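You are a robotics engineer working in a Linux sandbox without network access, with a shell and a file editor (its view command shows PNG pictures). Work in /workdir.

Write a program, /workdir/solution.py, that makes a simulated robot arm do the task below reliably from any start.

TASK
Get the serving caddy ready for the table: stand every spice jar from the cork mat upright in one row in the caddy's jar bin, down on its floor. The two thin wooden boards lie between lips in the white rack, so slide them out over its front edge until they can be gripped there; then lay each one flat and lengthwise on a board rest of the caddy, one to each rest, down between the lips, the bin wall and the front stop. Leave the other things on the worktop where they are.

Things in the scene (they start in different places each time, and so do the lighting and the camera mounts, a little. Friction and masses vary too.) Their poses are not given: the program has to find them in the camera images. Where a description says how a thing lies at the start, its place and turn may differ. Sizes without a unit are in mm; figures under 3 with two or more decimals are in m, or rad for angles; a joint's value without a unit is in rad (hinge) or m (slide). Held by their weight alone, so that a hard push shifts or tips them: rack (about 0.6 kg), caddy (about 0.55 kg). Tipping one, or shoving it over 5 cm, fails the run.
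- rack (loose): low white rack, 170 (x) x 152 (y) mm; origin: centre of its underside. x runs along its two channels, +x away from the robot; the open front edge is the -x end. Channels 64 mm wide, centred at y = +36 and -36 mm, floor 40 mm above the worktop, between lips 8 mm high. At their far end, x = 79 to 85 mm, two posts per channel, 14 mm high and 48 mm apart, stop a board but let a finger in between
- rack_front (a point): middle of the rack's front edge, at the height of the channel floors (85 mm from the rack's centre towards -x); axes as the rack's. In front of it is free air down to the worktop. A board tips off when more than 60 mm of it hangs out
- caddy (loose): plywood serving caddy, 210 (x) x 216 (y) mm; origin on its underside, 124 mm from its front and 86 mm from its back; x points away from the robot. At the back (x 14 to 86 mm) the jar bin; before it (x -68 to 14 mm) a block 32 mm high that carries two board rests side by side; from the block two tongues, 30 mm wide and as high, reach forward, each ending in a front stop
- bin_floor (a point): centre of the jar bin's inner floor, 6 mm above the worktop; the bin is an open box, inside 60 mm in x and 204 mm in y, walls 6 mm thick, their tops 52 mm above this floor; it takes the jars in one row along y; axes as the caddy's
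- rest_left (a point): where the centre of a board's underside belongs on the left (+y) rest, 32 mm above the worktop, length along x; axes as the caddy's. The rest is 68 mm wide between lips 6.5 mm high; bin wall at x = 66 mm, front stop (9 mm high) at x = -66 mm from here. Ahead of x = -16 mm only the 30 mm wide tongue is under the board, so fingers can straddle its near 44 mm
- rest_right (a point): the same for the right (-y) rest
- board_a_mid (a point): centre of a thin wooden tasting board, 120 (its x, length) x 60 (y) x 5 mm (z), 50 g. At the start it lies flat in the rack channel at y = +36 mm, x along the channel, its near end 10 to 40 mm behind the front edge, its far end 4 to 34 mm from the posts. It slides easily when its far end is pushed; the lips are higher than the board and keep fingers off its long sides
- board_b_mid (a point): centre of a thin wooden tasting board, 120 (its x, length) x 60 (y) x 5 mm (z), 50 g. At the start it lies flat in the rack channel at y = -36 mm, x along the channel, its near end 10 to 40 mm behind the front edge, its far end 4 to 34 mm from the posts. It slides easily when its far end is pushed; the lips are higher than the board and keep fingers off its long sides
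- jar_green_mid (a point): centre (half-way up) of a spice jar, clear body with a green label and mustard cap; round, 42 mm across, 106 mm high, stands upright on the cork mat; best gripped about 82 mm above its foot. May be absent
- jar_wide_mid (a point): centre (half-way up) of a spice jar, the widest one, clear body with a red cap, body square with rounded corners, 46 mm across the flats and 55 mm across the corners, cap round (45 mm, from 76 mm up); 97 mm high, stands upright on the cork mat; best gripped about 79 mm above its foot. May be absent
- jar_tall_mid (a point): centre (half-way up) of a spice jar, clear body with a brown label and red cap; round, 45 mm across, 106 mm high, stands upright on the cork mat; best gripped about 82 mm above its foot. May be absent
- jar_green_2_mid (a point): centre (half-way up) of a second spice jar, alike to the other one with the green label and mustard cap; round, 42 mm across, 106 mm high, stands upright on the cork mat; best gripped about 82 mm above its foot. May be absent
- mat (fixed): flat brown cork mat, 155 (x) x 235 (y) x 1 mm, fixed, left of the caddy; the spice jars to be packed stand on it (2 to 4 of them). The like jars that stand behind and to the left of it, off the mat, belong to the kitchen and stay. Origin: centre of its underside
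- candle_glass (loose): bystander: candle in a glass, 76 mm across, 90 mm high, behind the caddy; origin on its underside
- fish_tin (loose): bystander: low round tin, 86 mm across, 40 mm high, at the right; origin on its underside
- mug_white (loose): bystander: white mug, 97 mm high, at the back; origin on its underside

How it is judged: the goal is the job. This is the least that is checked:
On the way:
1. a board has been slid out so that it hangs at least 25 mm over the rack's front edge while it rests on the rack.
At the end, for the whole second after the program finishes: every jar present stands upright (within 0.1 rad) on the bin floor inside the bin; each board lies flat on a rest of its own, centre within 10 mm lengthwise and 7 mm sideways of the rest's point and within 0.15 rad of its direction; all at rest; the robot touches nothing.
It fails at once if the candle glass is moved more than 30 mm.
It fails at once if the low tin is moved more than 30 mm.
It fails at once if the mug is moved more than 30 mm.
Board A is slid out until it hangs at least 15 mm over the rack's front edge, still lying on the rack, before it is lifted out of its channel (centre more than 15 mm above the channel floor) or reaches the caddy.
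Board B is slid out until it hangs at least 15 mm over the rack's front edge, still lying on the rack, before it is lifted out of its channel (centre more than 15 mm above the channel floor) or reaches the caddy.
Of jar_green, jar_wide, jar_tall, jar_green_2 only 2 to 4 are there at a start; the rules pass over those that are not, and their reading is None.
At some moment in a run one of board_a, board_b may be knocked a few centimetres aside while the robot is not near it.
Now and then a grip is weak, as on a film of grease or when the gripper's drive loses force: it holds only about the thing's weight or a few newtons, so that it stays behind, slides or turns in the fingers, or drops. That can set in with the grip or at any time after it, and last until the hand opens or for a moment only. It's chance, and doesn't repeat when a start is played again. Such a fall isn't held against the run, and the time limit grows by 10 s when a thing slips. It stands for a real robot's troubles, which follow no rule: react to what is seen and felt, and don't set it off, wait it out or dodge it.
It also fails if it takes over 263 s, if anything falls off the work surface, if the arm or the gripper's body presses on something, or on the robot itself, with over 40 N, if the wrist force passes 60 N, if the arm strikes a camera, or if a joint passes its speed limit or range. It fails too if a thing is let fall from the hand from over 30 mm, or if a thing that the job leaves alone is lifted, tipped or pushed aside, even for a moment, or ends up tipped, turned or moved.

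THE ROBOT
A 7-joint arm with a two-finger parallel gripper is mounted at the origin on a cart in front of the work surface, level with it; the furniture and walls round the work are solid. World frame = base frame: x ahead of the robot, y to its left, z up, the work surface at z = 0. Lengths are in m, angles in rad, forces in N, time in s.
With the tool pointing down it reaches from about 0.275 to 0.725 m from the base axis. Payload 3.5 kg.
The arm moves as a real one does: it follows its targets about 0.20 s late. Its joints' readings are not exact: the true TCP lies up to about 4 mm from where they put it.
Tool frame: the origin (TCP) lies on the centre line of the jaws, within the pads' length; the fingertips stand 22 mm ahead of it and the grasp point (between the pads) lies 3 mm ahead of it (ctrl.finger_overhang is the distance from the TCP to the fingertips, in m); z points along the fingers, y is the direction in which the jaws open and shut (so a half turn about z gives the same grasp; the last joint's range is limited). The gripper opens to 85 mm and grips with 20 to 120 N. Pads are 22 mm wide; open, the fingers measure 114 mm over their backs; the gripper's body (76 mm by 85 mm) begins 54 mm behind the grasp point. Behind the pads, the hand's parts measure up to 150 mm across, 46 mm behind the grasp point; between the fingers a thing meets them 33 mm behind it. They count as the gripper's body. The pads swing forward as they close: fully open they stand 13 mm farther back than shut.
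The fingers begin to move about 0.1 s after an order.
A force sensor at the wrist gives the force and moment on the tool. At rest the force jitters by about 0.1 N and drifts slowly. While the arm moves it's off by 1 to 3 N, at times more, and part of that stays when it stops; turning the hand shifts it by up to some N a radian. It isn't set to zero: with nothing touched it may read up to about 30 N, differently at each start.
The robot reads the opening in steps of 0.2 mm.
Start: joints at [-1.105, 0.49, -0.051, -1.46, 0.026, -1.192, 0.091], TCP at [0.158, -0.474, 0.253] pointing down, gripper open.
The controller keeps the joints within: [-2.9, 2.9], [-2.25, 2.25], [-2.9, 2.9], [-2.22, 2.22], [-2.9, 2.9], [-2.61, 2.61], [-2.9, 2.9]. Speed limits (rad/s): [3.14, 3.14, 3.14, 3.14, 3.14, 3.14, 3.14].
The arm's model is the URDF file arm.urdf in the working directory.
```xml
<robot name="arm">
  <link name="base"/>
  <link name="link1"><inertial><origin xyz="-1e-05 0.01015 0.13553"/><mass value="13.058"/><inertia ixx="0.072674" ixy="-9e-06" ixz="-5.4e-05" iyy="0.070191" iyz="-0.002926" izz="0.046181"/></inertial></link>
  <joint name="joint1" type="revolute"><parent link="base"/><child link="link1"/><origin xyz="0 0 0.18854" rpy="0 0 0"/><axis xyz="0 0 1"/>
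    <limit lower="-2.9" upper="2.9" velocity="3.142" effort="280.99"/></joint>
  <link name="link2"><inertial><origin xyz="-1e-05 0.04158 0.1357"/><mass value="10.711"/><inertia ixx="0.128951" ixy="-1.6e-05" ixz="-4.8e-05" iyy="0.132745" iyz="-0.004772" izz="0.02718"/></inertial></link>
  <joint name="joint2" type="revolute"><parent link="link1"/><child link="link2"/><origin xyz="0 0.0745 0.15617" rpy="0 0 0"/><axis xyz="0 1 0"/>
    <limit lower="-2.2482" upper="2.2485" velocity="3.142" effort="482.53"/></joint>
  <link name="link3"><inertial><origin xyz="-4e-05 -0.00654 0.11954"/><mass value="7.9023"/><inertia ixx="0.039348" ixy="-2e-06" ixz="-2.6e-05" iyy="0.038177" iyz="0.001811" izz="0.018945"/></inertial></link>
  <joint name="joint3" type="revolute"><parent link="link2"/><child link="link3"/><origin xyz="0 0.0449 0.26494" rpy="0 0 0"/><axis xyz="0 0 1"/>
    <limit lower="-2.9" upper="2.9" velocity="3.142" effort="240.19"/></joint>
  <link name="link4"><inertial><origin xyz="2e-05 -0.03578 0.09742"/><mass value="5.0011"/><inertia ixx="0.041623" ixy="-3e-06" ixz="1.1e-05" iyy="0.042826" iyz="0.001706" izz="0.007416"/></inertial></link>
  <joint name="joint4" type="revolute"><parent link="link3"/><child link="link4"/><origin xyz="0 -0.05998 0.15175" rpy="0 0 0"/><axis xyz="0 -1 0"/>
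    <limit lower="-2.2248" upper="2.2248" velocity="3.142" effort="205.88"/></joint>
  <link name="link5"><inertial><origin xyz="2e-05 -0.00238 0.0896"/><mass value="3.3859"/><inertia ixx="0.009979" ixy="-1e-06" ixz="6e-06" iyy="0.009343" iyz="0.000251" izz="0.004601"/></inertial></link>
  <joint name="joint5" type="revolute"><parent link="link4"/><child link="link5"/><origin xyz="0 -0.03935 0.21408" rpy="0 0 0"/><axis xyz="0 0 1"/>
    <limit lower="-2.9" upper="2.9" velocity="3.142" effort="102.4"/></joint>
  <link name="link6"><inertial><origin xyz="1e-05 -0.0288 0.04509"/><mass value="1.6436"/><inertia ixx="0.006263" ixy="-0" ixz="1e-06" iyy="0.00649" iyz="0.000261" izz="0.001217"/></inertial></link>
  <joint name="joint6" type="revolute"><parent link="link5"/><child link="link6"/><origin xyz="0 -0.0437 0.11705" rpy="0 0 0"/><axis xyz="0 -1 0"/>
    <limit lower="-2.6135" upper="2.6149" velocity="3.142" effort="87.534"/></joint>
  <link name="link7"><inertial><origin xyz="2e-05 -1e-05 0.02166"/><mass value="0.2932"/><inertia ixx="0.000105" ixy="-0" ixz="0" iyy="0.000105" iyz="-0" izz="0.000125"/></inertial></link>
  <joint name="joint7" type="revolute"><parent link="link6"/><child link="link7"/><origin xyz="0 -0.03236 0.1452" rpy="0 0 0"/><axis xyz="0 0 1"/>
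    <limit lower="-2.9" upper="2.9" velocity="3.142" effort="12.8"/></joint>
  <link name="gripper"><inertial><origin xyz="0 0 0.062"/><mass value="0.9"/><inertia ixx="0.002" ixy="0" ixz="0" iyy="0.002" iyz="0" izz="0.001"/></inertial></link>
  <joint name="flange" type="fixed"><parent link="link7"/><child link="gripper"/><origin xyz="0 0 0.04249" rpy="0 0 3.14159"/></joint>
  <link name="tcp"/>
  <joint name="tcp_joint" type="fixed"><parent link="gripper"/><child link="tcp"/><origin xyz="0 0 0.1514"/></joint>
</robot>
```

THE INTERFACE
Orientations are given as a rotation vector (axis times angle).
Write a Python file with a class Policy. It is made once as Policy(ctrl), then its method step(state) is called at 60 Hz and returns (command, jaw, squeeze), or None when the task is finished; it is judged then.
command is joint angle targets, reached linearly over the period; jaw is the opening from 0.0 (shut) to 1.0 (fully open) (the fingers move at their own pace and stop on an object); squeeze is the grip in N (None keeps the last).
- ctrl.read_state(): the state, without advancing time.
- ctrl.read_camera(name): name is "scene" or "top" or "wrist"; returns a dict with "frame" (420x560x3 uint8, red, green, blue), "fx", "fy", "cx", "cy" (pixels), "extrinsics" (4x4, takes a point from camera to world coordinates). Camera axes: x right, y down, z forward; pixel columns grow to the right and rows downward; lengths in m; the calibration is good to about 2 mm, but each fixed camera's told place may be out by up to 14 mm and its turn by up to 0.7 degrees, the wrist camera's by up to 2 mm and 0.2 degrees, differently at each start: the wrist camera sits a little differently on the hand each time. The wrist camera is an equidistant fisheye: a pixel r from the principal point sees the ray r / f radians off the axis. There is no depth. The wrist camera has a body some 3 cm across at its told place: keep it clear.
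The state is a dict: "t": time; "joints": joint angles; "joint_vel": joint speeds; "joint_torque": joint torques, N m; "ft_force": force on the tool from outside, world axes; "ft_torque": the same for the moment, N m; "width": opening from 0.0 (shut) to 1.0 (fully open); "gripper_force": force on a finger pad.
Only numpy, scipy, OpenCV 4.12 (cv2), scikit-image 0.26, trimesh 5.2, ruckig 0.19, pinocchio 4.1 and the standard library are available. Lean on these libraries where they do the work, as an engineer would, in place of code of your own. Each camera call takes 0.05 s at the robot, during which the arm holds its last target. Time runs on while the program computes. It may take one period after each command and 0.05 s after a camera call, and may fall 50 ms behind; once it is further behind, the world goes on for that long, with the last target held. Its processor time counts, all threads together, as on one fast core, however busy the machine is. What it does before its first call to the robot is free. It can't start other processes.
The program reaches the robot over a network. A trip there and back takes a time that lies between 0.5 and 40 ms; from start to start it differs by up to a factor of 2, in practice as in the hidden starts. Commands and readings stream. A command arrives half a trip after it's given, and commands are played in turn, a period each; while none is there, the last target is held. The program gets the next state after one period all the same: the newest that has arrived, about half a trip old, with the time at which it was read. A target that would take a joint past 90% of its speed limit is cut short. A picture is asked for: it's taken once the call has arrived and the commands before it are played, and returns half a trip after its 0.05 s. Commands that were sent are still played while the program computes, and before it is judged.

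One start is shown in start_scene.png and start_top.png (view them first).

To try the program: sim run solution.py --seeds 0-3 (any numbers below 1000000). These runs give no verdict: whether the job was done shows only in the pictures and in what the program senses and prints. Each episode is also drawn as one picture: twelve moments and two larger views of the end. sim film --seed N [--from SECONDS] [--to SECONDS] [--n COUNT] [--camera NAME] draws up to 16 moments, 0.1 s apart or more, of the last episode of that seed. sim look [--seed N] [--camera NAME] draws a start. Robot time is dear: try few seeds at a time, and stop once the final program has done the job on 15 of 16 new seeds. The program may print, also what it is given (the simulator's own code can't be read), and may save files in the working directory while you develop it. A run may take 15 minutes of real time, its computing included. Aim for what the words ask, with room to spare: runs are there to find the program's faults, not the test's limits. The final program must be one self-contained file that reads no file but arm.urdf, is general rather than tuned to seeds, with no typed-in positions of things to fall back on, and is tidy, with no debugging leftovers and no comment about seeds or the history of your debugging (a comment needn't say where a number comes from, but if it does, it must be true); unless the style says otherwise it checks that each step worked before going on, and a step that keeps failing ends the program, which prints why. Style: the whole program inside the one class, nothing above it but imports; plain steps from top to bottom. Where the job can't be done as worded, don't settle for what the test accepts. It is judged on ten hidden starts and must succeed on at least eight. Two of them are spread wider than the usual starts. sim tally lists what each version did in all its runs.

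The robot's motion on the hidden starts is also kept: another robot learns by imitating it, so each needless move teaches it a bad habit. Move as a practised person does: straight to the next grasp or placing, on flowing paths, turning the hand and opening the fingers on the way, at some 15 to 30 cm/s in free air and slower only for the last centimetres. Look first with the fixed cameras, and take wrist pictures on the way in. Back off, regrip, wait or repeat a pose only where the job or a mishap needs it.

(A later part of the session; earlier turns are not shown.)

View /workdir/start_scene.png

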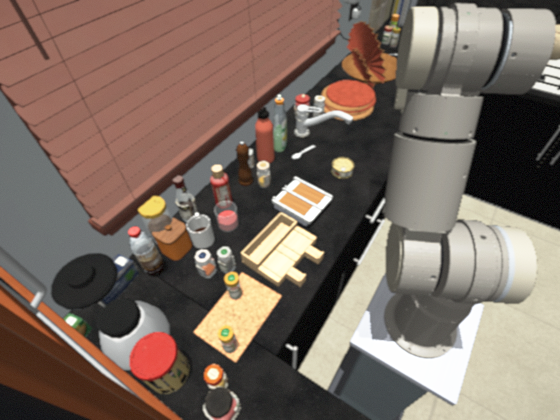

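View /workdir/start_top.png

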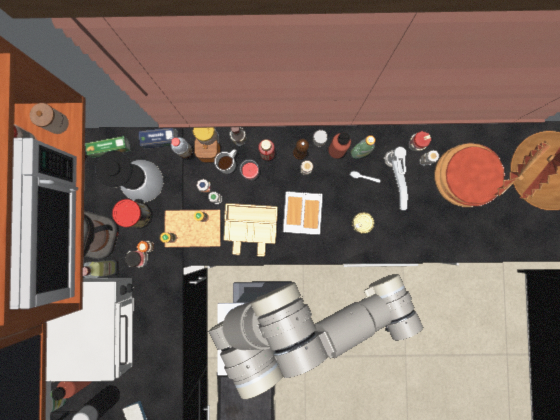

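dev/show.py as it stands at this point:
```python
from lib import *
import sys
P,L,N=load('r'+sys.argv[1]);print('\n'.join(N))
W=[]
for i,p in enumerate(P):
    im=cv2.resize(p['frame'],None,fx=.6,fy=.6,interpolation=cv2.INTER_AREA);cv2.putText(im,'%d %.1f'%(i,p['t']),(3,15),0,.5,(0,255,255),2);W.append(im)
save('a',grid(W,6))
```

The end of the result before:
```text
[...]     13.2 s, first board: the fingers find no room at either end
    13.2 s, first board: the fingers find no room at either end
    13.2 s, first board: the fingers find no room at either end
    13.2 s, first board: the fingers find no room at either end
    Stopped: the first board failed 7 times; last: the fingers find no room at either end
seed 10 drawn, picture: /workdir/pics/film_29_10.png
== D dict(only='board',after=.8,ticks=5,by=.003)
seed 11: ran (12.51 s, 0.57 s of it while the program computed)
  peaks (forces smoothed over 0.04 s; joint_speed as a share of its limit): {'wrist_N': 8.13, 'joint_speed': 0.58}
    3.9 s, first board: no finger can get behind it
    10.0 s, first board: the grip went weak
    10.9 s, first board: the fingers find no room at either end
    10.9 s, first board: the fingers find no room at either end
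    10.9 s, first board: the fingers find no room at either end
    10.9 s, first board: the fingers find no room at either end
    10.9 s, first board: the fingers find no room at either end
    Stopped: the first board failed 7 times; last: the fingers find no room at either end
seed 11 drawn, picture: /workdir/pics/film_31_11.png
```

```bash
cd /workdir; for k in A B C D; do echo == $k; python dev/show.py $k | cut -c1-170 | tail -n +5 | head -32; cp pics/a.png pics/f$k.png; done; python - <<'E'
import cv2,numpy as np
cv2.imwrite('pics/a.png',np.vstack([cv2.imread(f'pics/f{k}.png') for k in 'ABCD']))
E
```

View /workdir/pics/a.png

View /workdir/pics/film_28_8.png

```text
== A
2.41 #1 in_bin False [-0.0589  0.3304 -0.0051]
3.63 #2 fit fit_jar see_jar [ 0.4527  0.1891  0.0007 -0.     -0.      0.    ] d [ 0.0001 -0.0026  0.0007  0.    ] share 0.91 12ms
4.70 #2 grip green jar 0.0407 [ 0.     -0.     -0.0871 -0.     -0.     -0.    ]
5.72 #2 FAULT [ 0.4607  0.1637  0.2072  0.0003  0.0006 -1.4286]
5.83 #2 BRAKE
6.10 #3 fit fit_jar see_load [-0.0067  0.     -0.0809 -0.      0.0928  0.    ] d [-0.0067  0.      0.0062  0.    ] share 0.02 31ms
6.23 #3 BRAKE
9.88 #7 BRAKE
13.94 #11 BRAKE
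18.10 #15 fit fit_lying_jar spot_jar [ 0.3772  0.003   0.0209  0.     -0.     -2.3884] d [-0.0071  0.01   -0.0001 -2.3884] share 0.93 239ms
20.22 #16 BRAKE
24.53 #20 BRAKE
28.90 #24 BRAKE
== B
2.44 #1 in_bin False [-0.0886  0.2842 -0.0055]
3.52 #2 fit fit_jar see_jar [ 0.4745  0.194  -0.0003 -0.     -0.      0.    ] d [ 0.0001 -0.0023 -0.0003  0.    ] share 0.96 7ms
4.58 #2 grip green jar 0.0407 [ 0.0001 -0.     -0.0871 -0.     -0.      0.    ]
8.73 #2 BRAKE
8.73 #3 fit fit_lying_jar spot_jar [ 0.4868  0.1629  0.0207  0.     -0.     -1.1769] d [ 0.001   0.     -0.0003 -1.1769] share 0.85 218ms
9.23 #4 fit fit_lying_jar spot_jar [ 0.4869  0.1627  0.0207  0.     -0.     -1.1694] d [ 0.0001 -0.0001 -0.0003 -1.1694] share 0.84 254ms
11.41 #4 grip green jar 0.0396 [ 0.013  -0.     -0.0056 -0.      0.     -0.    ]
16.36 #4 touch True -0.0006 0.006
17.64 #4 BRAKE
== C
2.59 #1 on_rest False [-0.0451 -0.3006  0.043  -0.     -0.     -0.2882]
4.32 #2 fit fit_solid measure [ 0.5258 -0.408   0.0001  0.      0.     -0.1314] d [0.0048 0.0018 0.0001 0.011 ] share 1.00 35ms
4.32 #2 fit fit_board see_board [ 0.5282 -0.372   0.0429 -0.0006 -0.0001 -0.1312] d [0.0021 0.0022 0.0004 0.0112] share 1.00 27ms
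5.58 #2 touch True 0.0007 0.003
8.02 #3 fit fit_solid measure [ 0.5104 -0.4047  0.0002  0.     -0.     -0.1211] d [-0.0154  0.0033  0.0002  0.0103] share 0.60 23ms
8.02 #3 fit fit_board see_board [ 0.4615 -0.3643  0.0419  0.001  -0.0043 -0.1334] d [ 0.0004 -0.0012 -0.0011 -0.0022] share 0.96 41ms
8.02 #3 BRAKE
8.02 #3 on_rest False [-0.1076 -0.2814  0.0423 -0.     -0.     -0.2792]
8.78 #4 fit fit_solid measure [ 0.5248 -0.4068  0.0005  0.     -0.     -0.1234] d [ 0.0144 -0.0021  0.0003 -0.0023] share 0.91 31ms
8.78 #4 fit fit_board see_board [ 0.4616 -0.3653  0.0434 -0.001  -0.0011 -0.1254] d [ 0.0001 -0.001   0.0015  0.008 ] share 0.98 27ms
9.67 #5 fit fit_solid measure [ 0.525  -0.4066 -0.      0.      0.     -0.1236] d [ 0.0001  0.0002 -0.0005 -0.0001] share 0.72 31ms
9.67 #5 fit fit_board see_board [ 0.4616 -0.3644  0.042   0.002  -0.0047 -0.1367] d [-0.      0.0009 -0.0013 -0.0113] share 0.97 51ms
10.62 #5 grip first board 0.0585 [ 0.0397  0.     -0.0082  0.      0.      0.    ]
10.98 #6 fit fit_board see_load [ 0.0394  0.0004 -0.0089  0.0004 -0.0139  0.0016] d [-0.0003  0.0004 -0.0007  0.0016] share 0.91 35ms
11.73 #6 FAULT [ 0.4251 -0.2773  0.077  -0.0003 -0.0002 -0.0637]
11.85 #6 BRAKE
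12.12 #7 fit fit_board see_load [ 0.0428 -0.0008  0.0064 -0.0003 -0.1671  0.0007] d [ 0.0031 -0.0008  0.0146  0.0007] share 0.24 27ms
12.26 #7 BRAKE
13.21 #8 fit fit_board spot_board [ 0.4674 -0.2146  0.      0.021   0.0051 -0.0431] d [-0.0006 -0.0005 -0.0025 -0.0431] share 0.99 95ms
13.21 #8 fit fit_board spot_board [ 0.4674 -0.2147 -0.      0.0284  0.0085 -0.0445] d [ 0.     -0.0001 -0.     -0.0014] share 0.98 7ms
13.21 #8 fit fit_board spot_board [ 0.4674 -0.2146  0.0004  0.0296  0.0026 -0.0432] d [-0.0027 -0.0038 -0.0216 -0.0432] share 1.00 67ms
13.21 #8 fit fit_board spot_board [ 0.4674 -0.2147 -0.      0.0292  0.0088 -0.0445] d [-0.     -0.0001 -0.0005 -0.0013] share 0.98 9ms
13.21 #8 fit fit_board spot_board [ 0.4679 -0.2143  0.002   0.0419  0.0013 -0.0427] d [-0.0044 -0.007  -0.04   -0.0427] share 1.00 69ms
13.21 #8 fit fit_board spot_board [ 0.4674 -0.2147 -0.      0.0295  0.0085 -0.0445] d [-0.0005 -0.0004 -0.002  -0.0018] share 0.98 3ms
13.21 #8 on_rest False [-0.08   -0.1343  0.0004  0.0284  0.0085 -0.1902]
13.21 #8 BRAKE
13.21 #8 on_rest False [-0.08   -0.1343  0.0004  0.0284  0.0085 -0.1902]
13.21 #8 BRAKE
13.21 #8 on_rest False [-0.08   -0.1343  0.0004  0.0284  0.0085 -0.1902]
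13.21 #8 BRAKE
13.21 #8 on_rest False [-0.08   -0.1343  0.0004  0.0284  0.0085 -0.1902]
13.21 #8 BRAKE
== D
2.44 #1 on_rest False [ 0.0398 -0.228   0.0427 -0.     -0.     -0.0382]
3.92 #2 fit fit_solid measure [ 0.4967 -0.3703  0.004  -0.      0.     -0.1622] d [ 0.0042 -0.001   0.004   0.0215] share 0.96 38ms
3.92 #2 fit fit_board see_board [ 0.5142 -0.3367  0.0427 -0.0005 -0.0012 -0.1681] d [ 0.0152 -0.0028  0.0002  0.0156] share 0.77 37ms
3.92 #2 BRAKE
3.92 #2 on_rest False [ 0.0552 -0.2286  0.0429 -0.     -0.     -0.0227]
3.98 #3 fit fit_solid measure [ 0.496  -0.3698  0.0032 -0.      0.     -0.1673] d [-0.0007  0.0005 -0.0008 -0.0051] share 0.99 39ms
3.98 #3 fit fit_board see_board [ 0.5141 -0.3361  0.0444 -0.0036 -0.0003 -0.171 ] d [-0.0002  0.0005  0.0017 -0.0029] share 0.74 36ms
5.57 #3 touch True -0.0025 0.003
8.10 #4 fit fit_solid measure [ 0.4919 -0.3666  0.001  -0.      0.     -0.1764] d [-0.0041  0.0032 -0.0023 -0.0091] share 0.75 27ms
8.10 #4 fit fit_board see_board [ 0.4308 -0.3218  0.0417  0.0001 -0.0044 -0.1825] d [-0.0021  0.0006 -0.0027 -0.0115] share 1.00 39ms
9.05 #4 grip first board 0.0585 [ 0.0397  0.     -0.0082  0.      0.     -0.    ]
9.42 #5 fit fit_board see_load [ 0.0419  0.0006 -0.0081 -0.0006 -0.0347  0.0055] d [0.0022 0.0006 0.0001 0.0055] share 0.93 23ms
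9.87 #5 FAULT [ 0.3873 -0.3031  0.0775 -0.0002 -0.0004 -0.1773]
9.98 #5 BRAKE
10.95 #6 fit fit_board spot_board [ 0.3552 -0.238   0.0011  0.0016 -0.0025 -0.4572] d [-0.01    0.0028 -0.0014 -0.4572] share 1.00 63ms
10.95 #6 fit fit_board spot_board [ 0.3551 -0.238   0.0008 -0.0046 -0.0094 -0.4564] d [-0.     -0.     -0.0003  0.0008] share 1.00 4ms
10.95 #6 fit fit_board spot_board [ 0.3553 -0.2379  0.0032  0.0433  0.0066 -0.4567] d [-0.0153  0.0027 -0.0188 -0.4567] share 1.00 51ms
10.95 #6 fit fit_board spot_board [ 0.3552 -0.238   0.0016  0.0288 -0.0065 -0.4571] d [-0.0001 -0.0001 -0.0016 -0.0004] share 0.99 7ms
10.95 #6 fit fit_board spot_board [ 0.3557 -0.2377  0.0082  0.1366  0.0213 -0.4586] d [-0.0203  0.0027 -0.0338 -0.4586] share 1.00 51ms
10.95 #6 fit fit_board spot_board [ 0.3555 -0.2379  0.0055  0.1224  0.0029 -0.458 ] d [-0.0003 -0.0002 -0.0027  0.0006] share 1.00 3ms
10.95 #6 fit fit_board spot_board [ 0.4862 -0.4204  0.0167 -0.1835  0.0184 -0.1912] d [ 0.0086  0.0101  0.0142 -0.1912] share 1.00 51ms
10.95 #6 fit fit_board spot_board [ 0.4858 -0.4194  0.0186 -0.216  -0.0347 -0.163 ] d [-0.0004  0.001   0.0019  0.0281] share 1.00 7ms
10.95 #6 fit fit_board spot_board [ 0.486  -0.4136  0.0275 -0.087   0.0038 -0.1817] d [ 0.011   0.0032  0.0055 -0.1817] share 1.00 52ms
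10.95 #6 fit fit_board spot_board [ 0.4862 -0.413   0.0292 -0.1135 -0.0383 -0.1641] d [0.0002 0.0006 0.0017 0.0177] share 1.00 3ms
10.95 #6 fit fit_board spot_board [ 0.4868 -0.4046  0.0418  0.02   -0.0019 -0.1795] d [ 0.0145 -0.0018 -0.0002 -0.1795] share 1.00 51ms
10.95 #6 fit fit_board spot_board [ 0.4868 -0.4044  0.0434 -0.0173 -0.061  -0.1559] d [-0.0001  0.0002  0.0017  0.0235] share 1.00 3ms
10.95 #6 on_rest False [-0.1165 -0.154   0.001  -0.0046 -0.0094 -0.311 ]
10.95 #6 BRAKE
10.95 #6 on_rest False [-0.1165 -0.154   0.001  -0.0046 -0.0094 -0.311 ]
10.95 #6 BRAKE
10.95 #6 on_rest False [-0.1165 -0.154   0.001  -0.0046 -0.0094 -0.311 ]
10.95 #6 BRAKE
```

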